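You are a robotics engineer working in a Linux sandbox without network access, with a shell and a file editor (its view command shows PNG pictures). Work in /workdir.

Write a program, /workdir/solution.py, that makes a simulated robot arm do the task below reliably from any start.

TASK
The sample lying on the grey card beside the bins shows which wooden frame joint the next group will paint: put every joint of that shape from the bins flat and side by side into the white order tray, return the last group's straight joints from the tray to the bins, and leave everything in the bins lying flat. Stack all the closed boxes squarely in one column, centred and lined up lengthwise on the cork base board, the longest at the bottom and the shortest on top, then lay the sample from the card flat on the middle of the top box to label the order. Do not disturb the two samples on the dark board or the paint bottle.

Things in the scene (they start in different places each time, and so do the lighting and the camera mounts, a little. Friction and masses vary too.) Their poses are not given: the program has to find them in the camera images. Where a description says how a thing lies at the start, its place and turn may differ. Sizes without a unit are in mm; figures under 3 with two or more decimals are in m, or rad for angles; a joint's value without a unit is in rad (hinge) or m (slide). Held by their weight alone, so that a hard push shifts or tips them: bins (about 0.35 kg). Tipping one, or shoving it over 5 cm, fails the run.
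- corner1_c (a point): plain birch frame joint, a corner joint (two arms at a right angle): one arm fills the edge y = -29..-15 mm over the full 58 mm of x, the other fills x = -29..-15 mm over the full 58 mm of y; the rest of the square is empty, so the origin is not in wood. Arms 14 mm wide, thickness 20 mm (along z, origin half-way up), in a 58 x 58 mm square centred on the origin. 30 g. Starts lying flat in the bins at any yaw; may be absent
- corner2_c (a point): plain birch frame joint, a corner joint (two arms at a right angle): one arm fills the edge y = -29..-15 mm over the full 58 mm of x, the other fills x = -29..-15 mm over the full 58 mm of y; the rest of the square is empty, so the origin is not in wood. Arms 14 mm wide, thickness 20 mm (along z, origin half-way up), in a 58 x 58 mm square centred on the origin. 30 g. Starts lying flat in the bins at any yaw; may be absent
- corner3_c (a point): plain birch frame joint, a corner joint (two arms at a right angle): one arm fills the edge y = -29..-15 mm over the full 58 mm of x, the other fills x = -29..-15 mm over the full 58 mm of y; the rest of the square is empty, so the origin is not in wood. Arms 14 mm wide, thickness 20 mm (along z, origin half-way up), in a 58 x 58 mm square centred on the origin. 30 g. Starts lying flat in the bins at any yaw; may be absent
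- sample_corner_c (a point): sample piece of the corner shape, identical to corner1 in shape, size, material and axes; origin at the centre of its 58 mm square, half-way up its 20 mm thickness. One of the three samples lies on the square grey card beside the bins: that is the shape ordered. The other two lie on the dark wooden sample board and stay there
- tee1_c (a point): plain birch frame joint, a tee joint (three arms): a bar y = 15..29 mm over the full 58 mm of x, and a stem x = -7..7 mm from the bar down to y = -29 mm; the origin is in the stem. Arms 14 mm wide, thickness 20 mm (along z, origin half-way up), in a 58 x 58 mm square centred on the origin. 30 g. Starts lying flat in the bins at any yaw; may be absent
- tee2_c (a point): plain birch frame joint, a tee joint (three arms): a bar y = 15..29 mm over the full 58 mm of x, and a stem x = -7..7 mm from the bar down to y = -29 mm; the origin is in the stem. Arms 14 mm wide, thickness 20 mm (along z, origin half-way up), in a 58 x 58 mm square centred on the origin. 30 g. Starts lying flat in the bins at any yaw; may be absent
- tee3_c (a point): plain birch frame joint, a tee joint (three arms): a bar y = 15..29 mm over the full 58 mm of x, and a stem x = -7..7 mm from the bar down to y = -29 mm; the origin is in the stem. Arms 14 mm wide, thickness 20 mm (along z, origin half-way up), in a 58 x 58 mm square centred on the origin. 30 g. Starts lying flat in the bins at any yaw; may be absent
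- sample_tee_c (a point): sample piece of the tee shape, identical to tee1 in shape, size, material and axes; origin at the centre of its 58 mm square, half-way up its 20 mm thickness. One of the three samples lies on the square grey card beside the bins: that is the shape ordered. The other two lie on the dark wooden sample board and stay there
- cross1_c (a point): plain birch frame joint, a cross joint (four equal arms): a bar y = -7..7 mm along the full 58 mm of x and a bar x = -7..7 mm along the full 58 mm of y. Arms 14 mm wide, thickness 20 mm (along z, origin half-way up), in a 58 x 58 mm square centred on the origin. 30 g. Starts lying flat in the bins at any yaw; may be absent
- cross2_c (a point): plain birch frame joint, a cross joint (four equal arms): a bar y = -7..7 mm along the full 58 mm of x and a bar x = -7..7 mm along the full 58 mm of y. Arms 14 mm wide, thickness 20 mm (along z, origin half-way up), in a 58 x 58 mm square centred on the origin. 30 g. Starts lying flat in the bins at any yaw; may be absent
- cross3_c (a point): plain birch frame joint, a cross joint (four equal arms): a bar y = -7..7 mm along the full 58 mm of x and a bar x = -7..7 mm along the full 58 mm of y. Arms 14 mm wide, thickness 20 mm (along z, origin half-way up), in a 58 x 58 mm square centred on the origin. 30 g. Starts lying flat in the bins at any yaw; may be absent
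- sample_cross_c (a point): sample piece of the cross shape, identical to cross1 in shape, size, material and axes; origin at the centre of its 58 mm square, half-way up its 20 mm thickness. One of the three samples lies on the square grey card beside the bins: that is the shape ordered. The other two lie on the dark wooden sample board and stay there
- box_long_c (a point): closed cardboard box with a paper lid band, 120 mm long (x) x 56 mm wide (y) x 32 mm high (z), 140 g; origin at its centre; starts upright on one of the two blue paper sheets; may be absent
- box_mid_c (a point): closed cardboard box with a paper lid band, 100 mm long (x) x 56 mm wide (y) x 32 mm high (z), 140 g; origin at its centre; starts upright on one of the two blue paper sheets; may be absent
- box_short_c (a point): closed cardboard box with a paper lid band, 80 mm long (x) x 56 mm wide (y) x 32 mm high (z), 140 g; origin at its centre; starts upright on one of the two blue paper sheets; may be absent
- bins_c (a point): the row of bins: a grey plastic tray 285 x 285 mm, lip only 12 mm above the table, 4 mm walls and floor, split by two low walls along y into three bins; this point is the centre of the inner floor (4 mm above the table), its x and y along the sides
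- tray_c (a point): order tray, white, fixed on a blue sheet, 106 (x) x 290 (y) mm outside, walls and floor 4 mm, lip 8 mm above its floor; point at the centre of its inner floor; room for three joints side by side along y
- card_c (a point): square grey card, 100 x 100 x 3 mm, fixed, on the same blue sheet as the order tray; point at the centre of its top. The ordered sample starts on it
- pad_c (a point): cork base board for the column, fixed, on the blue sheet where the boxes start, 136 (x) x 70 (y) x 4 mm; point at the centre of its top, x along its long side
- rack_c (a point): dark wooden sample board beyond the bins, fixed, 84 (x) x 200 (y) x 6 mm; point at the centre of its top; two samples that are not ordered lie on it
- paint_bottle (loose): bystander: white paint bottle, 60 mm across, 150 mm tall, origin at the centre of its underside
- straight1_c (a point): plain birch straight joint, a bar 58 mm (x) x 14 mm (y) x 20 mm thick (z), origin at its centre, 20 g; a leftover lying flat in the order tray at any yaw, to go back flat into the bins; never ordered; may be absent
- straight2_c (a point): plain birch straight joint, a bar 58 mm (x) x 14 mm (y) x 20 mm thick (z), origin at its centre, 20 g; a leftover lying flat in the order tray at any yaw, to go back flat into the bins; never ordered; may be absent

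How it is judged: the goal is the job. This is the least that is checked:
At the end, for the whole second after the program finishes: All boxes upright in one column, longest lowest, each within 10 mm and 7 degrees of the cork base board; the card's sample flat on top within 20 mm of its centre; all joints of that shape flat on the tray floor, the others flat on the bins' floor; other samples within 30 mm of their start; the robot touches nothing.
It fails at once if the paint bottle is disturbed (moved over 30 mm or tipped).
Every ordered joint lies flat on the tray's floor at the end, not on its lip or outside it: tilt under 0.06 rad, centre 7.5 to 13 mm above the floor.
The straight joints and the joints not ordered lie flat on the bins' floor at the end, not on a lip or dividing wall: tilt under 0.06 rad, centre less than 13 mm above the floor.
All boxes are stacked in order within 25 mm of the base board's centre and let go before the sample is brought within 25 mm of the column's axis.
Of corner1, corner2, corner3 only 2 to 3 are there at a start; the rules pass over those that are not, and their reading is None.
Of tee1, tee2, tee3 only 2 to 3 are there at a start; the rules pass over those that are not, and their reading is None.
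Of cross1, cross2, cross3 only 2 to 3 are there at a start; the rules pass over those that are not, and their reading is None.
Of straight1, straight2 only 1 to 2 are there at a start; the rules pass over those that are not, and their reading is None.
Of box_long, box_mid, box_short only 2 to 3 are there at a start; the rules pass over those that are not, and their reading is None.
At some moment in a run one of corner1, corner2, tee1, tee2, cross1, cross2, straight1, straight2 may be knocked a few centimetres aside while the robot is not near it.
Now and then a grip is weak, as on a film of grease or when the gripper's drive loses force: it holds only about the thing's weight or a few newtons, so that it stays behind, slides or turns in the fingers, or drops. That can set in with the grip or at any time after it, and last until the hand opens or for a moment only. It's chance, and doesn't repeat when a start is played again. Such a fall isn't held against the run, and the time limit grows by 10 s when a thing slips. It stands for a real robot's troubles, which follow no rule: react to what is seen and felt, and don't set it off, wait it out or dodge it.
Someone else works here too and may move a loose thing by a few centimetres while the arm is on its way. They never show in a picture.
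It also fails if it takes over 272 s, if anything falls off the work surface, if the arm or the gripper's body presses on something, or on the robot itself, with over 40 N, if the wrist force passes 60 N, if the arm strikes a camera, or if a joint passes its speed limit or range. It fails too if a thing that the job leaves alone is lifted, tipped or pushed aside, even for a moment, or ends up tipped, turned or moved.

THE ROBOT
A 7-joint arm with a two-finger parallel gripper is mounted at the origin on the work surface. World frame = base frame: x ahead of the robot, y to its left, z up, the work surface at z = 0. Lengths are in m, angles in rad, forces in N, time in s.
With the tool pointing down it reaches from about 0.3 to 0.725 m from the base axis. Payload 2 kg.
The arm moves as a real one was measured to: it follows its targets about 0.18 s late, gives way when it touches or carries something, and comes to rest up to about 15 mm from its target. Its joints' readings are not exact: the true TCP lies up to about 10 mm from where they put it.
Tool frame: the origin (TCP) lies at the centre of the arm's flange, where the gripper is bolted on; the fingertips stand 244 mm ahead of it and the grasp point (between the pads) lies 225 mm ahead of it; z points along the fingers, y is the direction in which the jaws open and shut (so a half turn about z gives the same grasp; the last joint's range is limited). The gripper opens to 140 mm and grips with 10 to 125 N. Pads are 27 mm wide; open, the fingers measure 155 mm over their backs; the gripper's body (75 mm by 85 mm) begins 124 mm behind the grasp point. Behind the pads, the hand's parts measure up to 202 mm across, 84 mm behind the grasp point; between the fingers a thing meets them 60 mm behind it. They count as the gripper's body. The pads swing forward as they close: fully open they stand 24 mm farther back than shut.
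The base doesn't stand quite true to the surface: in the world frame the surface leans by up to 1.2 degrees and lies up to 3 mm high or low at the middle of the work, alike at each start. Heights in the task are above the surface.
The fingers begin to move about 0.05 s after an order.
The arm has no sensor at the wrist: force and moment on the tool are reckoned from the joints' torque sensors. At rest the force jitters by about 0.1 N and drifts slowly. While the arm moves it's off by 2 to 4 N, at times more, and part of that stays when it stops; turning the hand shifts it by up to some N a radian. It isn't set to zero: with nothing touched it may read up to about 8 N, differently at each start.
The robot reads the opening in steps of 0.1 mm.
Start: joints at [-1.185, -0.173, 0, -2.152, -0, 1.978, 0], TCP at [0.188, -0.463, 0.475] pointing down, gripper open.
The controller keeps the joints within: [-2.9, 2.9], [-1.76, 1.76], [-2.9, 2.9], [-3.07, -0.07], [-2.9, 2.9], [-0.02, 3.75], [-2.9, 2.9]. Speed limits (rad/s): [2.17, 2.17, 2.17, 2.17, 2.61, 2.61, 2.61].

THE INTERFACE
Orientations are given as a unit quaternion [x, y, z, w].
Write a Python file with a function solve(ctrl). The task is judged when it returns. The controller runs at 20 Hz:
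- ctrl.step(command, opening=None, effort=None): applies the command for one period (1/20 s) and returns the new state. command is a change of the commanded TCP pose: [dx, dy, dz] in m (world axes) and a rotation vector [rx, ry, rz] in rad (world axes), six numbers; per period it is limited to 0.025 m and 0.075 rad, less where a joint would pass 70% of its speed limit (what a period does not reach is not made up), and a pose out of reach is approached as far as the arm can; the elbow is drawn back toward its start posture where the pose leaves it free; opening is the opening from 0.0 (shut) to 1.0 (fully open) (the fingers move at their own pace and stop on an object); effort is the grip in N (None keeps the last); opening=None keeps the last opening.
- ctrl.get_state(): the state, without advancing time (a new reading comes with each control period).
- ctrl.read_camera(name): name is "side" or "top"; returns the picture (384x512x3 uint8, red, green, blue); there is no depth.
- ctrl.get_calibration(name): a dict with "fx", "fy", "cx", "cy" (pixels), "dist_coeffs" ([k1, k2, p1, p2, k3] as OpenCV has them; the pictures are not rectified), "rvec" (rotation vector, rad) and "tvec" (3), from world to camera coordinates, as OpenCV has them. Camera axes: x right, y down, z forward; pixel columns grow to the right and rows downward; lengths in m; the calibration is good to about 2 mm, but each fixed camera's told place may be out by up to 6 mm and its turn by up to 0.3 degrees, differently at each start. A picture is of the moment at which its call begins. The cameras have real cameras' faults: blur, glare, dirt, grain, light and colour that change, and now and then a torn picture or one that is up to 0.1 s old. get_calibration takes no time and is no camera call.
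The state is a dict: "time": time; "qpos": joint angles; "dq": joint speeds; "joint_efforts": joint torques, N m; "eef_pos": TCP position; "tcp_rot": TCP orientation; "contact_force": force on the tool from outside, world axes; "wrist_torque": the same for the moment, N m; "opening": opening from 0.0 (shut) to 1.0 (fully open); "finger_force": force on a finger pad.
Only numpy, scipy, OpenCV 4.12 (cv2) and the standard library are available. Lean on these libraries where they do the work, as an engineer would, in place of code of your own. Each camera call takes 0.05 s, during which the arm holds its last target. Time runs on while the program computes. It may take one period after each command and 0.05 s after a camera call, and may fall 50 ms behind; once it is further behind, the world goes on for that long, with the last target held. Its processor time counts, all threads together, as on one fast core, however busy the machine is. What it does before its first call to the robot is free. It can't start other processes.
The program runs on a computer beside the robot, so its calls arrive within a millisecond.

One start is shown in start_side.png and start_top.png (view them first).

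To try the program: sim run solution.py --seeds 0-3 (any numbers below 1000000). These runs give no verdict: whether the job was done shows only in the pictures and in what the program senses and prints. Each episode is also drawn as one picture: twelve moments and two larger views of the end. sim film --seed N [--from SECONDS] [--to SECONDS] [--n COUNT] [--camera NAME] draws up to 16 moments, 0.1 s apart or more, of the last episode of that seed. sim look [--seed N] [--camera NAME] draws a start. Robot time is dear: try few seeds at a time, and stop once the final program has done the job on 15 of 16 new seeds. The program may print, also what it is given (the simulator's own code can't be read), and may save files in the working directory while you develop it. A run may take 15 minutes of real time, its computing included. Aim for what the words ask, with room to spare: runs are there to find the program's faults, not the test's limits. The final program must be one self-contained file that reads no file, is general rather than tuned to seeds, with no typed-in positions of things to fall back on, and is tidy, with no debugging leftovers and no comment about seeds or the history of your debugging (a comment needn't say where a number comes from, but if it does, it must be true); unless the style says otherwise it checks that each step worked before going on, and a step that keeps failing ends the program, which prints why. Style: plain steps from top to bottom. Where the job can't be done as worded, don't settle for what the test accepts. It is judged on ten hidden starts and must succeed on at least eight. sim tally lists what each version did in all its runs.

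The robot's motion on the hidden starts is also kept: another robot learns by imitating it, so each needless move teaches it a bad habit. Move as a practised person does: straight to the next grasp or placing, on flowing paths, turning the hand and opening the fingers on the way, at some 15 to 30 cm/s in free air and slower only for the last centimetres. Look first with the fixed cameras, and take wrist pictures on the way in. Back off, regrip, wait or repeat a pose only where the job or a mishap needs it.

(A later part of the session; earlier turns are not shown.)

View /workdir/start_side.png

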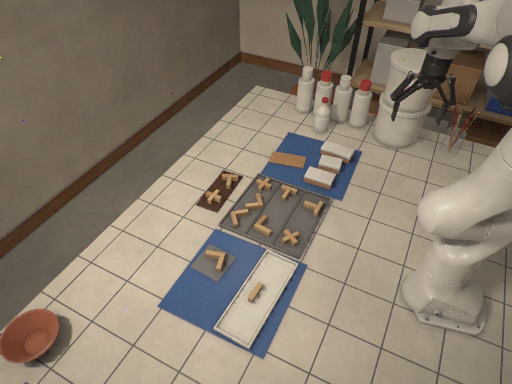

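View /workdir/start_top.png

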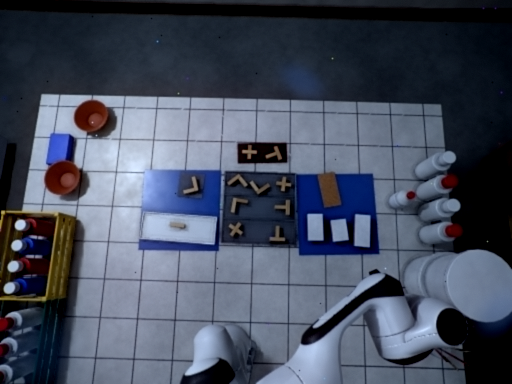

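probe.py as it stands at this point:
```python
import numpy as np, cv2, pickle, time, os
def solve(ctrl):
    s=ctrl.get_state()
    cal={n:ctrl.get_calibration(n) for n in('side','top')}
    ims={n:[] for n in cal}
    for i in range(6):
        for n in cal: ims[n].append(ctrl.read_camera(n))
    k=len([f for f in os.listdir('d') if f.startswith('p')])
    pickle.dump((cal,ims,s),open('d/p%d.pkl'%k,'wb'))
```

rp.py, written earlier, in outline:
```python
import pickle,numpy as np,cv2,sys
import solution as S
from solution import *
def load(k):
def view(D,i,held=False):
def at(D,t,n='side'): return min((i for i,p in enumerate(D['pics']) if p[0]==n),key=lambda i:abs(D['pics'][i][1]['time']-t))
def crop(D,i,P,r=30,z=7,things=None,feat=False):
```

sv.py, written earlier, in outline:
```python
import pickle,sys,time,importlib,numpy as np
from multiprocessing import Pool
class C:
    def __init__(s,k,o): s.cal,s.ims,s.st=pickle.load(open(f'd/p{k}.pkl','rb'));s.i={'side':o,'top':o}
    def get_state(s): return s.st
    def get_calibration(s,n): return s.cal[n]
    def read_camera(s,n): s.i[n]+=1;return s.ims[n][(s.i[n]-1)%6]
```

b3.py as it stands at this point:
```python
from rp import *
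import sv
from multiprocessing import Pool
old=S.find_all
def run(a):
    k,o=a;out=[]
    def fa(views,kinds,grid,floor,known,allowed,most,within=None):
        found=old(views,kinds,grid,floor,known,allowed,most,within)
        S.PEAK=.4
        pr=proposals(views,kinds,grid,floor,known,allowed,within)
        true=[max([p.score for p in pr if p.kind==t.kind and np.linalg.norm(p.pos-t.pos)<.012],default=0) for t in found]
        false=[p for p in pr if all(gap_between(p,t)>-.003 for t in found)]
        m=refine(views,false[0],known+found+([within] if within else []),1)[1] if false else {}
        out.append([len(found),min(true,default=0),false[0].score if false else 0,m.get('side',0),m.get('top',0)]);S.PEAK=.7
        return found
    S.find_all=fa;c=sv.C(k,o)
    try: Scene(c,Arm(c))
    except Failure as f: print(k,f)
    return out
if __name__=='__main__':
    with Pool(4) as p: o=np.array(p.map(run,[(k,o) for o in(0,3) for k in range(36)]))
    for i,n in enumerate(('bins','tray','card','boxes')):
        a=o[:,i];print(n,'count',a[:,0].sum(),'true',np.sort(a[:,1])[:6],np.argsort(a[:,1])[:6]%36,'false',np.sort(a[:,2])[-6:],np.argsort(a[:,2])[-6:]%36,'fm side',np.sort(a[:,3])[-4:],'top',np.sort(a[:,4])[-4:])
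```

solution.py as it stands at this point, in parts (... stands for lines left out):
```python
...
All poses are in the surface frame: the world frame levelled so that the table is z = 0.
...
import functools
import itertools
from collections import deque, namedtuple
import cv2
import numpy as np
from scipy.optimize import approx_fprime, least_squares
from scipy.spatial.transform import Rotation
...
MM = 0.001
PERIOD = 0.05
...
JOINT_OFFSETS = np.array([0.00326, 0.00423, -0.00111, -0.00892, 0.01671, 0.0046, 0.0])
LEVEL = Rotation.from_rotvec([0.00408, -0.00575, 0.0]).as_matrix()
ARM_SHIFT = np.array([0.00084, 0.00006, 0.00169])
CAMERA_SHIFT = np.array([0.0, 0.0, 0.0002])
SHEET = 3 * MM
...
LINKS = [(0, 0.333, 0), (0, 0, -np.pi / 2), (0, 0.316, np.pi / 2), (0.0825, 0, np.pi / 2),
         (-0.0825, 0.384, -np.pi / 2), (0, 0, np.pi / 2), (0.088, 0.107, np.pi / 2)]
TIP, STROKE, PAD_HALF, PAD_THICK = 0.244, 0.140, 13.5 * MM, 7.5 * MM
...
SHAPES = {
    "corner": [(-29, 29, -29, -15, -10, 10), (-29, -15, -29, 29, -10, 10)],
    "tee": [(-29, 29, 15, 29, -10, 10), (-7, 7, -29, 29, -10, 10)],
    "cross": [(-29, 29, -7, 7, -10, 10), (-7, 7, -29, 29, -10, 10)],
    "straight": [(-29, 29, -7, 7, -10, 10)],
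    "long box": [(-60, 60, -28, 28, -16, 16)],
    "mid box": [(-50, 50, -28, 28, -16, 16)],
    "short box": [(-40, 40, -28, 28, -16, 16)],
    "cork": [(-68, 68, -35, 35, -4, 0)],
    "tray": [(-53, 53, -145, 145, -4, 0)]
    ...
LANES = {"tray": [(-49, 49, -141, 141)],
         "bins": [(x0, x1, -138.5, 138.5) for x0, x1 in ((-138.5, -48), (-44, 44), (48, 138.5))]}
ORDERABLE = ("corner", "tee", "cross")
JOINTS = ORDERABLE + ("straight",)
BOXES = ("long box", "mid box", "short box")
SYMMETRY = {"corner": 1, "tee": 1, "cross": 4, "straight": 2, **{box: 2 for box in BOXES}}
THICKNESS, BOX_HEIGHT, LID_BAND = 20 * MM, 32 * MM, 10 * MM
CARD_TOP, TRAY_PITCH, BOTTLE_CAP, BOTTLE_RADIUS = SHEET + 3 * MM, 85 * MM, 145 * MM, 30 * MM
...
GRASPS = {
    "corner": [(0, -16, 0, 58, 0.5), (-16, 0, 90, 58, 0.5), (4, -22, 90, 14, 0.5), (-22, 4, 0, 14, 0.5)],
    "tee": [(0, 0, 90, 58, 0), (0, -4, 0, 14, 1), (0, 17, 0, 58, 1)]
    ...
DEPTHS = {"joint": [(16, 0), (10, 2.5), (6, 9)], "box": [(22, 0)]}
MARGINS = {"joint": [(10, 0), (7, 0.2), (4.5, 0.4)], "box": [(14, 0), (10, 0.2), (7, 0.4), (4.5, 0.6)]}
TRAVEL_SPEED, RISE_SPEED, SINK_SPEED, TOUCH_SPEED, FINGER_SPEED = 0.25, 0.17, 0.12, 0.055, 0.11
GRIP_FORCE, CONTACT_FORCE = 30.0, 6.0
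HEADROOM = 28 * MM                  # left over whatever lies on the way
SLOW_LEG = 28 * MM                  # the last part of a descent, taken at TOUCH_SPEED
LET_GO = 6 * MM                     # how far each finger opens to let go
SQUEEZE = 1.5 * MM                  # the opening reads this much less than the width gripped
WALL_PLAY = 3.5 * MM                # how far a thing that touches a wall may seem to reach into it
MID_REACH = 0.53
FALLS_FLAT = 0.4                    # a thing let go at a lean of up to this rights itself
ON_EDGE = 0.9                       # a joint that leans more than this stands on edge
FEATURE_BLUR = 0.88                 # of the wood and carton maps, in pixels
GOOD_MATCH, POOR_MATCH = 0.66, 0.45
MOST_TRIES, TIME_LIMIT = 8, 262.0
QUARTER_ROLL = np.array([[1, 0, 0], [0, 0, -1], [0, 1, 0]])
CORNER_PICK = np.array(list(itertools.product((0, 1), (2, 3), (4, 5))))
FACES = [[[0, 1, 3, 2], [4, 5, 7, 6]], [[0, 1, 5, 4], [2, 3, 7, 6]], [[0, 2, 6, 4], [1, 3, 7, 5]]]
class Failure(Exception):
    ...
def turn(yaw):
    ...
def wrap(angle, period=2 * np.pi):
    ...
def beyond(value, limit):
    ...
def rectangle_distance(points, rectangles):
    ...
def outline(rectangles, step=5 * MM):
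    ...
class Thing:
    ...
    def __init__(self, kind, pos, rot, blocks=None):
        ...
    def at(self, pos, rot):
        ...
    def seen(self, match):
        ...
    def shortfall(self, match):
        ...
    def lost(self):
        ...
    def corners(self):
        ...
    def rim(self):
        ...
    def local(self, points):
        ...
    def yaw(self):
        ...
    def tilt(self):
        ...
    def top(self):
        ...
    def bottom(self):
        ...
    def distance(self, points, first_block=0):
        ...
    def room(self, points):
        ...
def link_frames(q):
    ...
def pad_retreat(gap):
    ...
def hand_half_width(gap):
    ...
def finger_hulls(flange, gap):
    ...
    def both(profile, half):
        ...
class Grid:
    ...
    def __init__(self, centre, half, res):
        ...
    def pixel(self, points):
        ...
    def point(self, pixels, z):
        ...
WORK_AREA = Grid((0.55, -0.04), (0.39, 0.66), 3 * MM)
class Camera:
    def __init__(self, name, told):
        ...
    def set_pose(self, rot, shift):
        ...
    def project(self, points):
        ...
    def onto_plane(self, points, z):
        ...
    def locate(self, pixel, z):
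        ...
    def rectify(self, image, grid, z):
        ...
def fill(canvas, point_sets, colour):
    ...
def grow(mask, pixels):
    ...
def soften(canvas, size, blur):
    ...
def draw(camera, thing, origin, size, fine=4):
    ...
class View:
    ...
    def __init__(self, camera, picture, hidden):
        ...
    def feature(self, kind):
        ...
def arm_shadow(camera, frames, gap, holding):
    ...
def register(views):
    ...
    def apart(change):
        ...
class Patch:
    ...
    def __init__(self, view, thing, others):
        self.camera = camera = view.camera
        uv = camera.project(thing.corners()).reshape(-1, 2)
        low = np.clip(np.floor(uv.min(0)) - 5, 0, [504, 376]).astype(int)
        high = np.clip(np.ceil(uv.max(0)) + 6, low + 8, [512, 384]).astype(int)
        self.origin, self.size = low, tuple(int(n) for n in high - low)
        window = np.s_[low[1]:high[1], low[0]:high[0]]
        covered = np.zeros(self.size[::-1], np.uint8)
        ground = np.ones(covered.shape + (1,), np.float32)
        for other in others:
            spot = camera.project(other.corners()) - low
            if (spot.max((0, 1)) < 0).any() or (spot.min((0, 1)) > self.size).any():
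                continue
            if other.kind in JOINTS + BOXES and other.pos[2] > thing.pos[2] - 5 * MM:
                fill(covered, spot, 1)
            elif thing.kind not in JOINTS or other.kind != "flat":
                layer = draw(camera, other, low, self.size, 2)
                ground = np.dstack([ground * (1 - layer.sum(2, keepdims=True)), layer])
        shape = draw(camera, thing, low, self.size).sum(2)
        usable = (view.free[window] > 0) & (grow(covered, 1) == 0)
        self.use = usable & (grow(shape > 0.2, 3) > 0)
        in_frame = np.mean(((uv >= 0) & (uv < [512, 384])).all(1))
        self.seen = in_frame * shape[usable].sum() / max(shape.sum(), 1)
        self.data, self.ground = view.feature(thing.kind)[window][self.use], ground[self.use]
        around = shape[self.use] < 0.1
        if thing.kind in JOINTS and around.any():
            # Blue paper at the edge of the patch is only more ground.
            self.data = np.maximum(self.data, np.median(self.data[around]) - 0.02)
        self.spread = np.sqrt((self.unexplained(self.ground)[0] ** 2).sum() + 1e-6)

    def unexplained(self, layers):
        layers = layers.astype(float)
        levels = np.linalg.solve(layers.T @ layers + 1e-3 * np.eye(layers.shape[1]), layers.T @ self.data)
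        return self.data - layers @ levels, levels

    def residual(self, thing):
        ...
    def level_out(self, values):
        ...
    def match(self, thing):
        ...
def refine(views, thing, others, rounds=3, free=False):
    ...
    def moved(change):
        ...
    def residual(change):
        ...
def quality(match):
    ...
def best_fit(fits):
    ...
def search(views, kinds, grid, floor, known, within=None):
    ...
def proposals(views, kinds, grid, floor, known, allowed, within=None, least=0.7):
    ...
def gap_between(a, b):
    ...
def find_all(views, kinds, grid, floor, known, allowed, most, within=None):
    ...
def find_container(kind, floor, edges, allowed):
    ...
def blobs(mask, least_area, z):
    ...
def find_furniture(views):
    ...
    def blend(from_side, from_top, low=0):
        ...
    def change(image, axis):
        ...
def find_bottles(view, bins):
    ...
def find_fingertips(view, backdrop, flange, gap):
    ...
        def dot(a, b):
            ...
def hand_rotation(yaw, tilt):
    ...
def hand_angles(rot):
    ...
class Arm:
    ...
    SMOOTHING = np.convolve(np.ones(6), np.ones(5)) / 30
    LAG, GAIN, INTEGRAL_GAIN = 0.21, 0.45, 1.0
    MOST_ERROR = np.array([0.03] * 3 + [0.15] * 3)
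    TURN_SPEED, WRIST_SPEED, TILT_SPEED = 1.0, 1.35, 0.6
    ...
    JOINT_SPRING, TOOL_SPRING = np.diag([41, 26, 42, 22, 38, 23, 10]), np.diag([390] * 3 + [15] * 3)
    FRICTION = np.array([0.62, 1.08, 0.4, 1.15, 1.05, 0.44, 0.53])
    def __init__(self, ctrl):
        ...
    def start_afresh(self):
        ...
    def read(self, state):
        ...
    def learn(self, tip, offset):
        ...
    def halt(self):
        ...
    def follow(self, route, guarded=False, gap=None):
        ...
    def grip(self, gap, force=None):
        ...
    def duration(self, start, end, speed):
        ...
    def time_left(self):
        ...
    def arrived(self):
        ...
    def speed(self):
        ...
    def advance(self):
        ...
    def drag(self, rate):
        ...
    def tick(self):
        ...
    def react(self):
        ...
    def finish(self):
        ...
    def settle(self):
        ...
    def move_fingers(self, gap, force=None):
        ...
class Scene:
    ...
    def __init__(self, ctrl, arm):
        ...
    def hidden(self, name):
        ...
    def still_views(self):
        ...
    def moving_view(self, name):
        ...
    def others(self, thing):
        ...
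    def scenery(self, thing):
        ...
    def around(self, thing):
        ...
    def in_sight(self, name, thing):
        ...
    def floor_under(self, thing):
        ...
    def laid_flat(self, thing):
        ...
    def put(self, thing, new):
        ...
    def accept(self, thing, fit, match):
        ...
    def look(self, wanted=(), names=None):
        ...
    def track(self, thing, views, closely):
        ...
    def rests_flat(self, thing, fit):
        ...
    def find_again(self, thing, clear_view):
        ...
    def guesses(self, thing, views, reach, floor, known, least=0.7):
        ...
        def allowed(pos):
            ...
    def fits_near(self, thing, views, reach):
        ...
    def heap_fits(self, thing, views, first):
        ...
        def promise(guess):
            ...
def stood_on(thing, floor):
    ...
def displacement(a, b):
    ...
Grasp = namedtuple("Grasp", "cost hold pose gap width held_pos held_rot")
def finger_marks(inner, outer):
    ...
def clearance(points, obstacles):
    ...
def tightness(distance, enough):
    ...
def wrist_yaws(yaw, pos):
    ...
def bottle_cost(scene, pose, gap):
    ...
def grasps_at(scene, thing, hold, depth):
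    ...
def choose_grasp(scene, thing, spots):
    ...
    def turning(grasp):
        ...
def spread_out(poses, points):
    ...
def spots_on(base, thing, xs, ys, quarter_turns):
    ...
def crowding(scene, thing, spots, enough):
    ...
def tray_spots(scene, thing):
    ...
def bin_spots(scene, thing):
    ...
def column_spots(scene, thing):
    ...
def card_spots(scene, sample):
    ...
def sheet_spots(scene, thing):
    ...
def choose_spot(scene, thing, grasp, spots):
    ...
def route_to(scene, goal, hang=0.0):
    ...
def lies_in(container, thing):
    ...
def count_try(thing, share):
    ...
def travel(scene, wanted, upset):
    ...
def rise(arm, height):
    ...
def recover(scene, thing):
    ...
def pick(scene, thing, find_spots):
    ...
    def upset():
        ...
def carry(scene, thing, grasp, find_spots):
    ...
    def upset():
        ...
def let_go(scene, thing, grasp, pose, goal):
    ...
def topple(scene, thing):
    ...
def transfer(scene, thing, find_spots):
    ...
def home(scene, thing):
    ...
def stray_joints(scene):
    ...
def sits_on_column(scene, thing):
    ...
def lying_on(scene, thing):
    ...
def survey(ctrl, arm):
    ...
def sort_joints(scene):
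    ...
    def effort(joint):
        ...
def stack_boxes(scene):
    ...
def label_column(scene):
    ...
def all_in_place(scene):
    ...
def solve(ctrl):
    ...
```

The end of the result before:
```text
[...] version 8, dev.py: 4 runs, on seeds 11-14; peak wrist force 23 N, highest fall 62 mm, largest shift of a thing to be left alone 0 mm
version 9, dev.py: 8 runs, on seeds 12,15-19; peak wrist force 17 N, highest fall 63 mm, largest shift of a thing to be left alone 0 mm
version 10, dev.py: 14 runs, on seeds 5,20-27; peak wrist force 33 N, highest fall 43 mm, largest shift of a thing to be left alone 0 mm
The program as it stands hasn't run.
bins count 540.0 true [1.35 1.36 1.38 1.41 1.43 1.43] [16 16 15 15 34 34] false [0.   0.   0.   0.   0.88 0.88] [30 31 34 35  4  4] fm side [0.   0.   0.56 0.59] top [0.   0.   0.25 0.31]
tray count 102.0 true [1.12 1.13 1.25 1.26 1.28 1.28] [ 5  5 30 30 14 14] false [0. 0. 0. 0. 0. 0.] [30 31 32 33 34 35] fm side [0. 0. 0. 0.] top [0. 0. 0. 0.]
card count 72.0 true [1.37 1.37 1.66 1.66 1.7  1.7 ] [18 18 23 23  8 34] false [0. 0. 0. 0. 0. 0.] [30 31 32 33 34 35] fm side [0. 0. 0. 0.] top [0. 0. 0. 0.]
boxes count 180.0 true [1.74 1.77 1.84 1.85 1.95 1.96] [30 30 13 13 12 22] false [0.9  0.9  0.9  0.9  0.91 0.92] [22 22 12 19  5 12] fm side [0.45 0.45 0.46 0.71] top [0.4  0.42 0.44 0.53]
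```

```bash
cd /workdir && export OPENBLAS_NUM_THREADS=1 && sim run probe.py --seeds 36-83 | tail -2; ls d | wc -l; sed -i 's/for o in(0,3) for k in range(36)/for o in(0,3) for k in range(36,84)/; s/%36/%48+36/g' b3.py; python3 b3.py; cat > b9.py <<'EOF'
from rp import *
import sv
from multiprocessing import Pool
def run(k):
    c=sv.C(k,0)
    try: sc=Scene(c,Arm(c))
    except Failure as f: print(k,f);return np.zeros((147,374,3),np.uint8)
    v=sc.still_views();g=Grid((.53,sc.bins.pos[1]),(.205,.522),.0028);w=v[1] if np.percentile(v[1].rgb,50)<235 else v[0]
    im=w.camera.rectify(w.rgb,g,.02);im=np.uint8(np.clip(im*200/np.percentile(im,90),0,255)).copy()
    for t in sc.loose+[sc.cork,sc.bins,sc.tray]:
        q=g.pixel(w.camera.onto_plane(t.corners(),.02))
        for b in q[:1] if t.kind in LANES else q: cv2.polylines(im,[np.round(b[FACES[2][1]]*16).astype(np.int32)],True,(0,255,0),1,8,4)
    im=np.ascontiguousarray(im.transpose(1,0,2)[::-1,::-1]);cv2.putText(im,str(k),(3,14),0,.5,(255,0,0))
    # wood that no known thing explains
    s=v[0];known=np.zeros((384,512),np.uint8)
    for t in sc.loose: fill(known,s.camera.project(t.corners()),1)
    area=np.zeros_like(known)
    for t in(sc.bins,sc.tray): fill(area,s.camera.project(t.corners()[:1]),1)
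    left=((s.wood>.07)&(grow(known,1)==0)&(area>0)&(s.free>0)).sum()
    sep=max(displacement(a[0],b[0]) for t in sc.loose+[sc.cork] for a,b in[[refine([x],t,sc.scenery(t) if t is not sc.cork else sc.boxes+sc.fixed[:2]) for x in v]] if t.kind!='cork')
    co=[refine([x],sc.cork,sc.boxes+sc.fixed[:2])[0] for x in v]
    if left>25 or sep>.007 or np.linalg.norm(co[0].pos-co[1].pos)>.004 or not any(b[1]<-.4 for b in sc.bottles): print(k,'unexplained',left,'cameras apart %.1f'%(sep*1e3),'cork %.1f'%(1e3*np.linalg.norm(co[0].pos-co[1].pos)),len(sc.bottles))
    return im[:147,:374]
if __name__=='__main__':
    with Pool(4) as p: o=p.map(run,range(36,84))
    sheet(o,n=4)
EOF
python3 b9.py
```

View /workdir/o.png

```text
  peaks (forces smoothed over 0.04 s; joint_speed as a share of its limit): {'wrist_N': 0.07, 'joint_speed': 0.0}
48 run
84
59 the pictures show 1 sample and an impossible set of things: ['corner', 'tee', 'cross', 'corner', 'cross', 'straight', 'straight', 'long box', 'mid box']
36 the pictures show 1 sample and an impossible set of things: ['tee', 'cross', 'cross', 'corner', 'tee', 'straight', 'straight', 'mid box', 'short box']
76 the pictures show 1 sample and an impossible set of things: ['tee', 'tee', 'corner', 'tee', 'corner', 'straight', 'long box', 'mid box', 'short box']
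76 the pictures show 1 sample and an impossible set of things: ['tee', 'tee', 'corner', 'tee', 'corner', 'straight', 'long box', 'mid box', 'short box']
59 the pictures show 1 sample and an impossible set of things: ['corner', 'tee', 'cross', 'corner', 'cross', 'straight', 'straight', 'long box', 'mid box']
36 the pictures show 1 sample and an impossible set of things: ['tee', 'cross', 'cross', 'corner', 'tee', 'straight', 'straight', 'mid box', 'short box']
bins count 706.0 true [0.8  0.81 1.31 1.31 1.31 1.34] [36 36 59 59 80 82] false [0.   0.72 0.74 0.74 0.74 1.32] [83 59 36 59 36 76] fm side [0.75 0.75 0.94 0.94] top [0.82 0.83 0.89 0.9 ]
tray count 140.0 true [1.05 1.07 1.07 1.09 1.17 1.2 ] [73 73 36 36 71 71] false [0. 0. 0. 0. 0. 0.] [78 79 80 81 82 83] fm side [0. 0. 0. 0.] top [0. 0. 0. 0.]
card count 96.0 true [1.47 1.49 1.68 1.68 1.69 1.71] [72 72 71 71 54 54] false [0.   0.   0.   0.   1.33 1.72] [79 80 83 81 76 76] fm side [0.   0.   0.84 0.88] top [0.   0.   0.92 0.93]
boxes count 236.0 true [1.87 1.9  1.9  1.91 1.91 1.93] [68 72 75 68 75 72] false [0.98 0.99 0.99 1.   1.   1.02] [79 74 75 77 75 63] fm side [0.42 0.42 0.44 0.63] top [0.37 0.4  0.45 0.51]
36 the pictures show 1 sample and an impossible set of things: ['tee', 'cross', 'cross', 'corner', 'tee', 'straight', 'straight', 'mid box', 'short box']
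59 the pictures show 1 sample and an impossible set of things: ['corner', 'tee', 'cross', 'corner', 'cross', 'straight', 'straight', 'long box', 'mid box']
76 the pictures show 1 sample and an impossible set of things: ['tee', 'tee', 'corner', 'tee', 'corner', 'straight', 'long box', 'mid box', 'short box']
70 unexplained 474 cameras apart 3.4 cork 0.4 3
```

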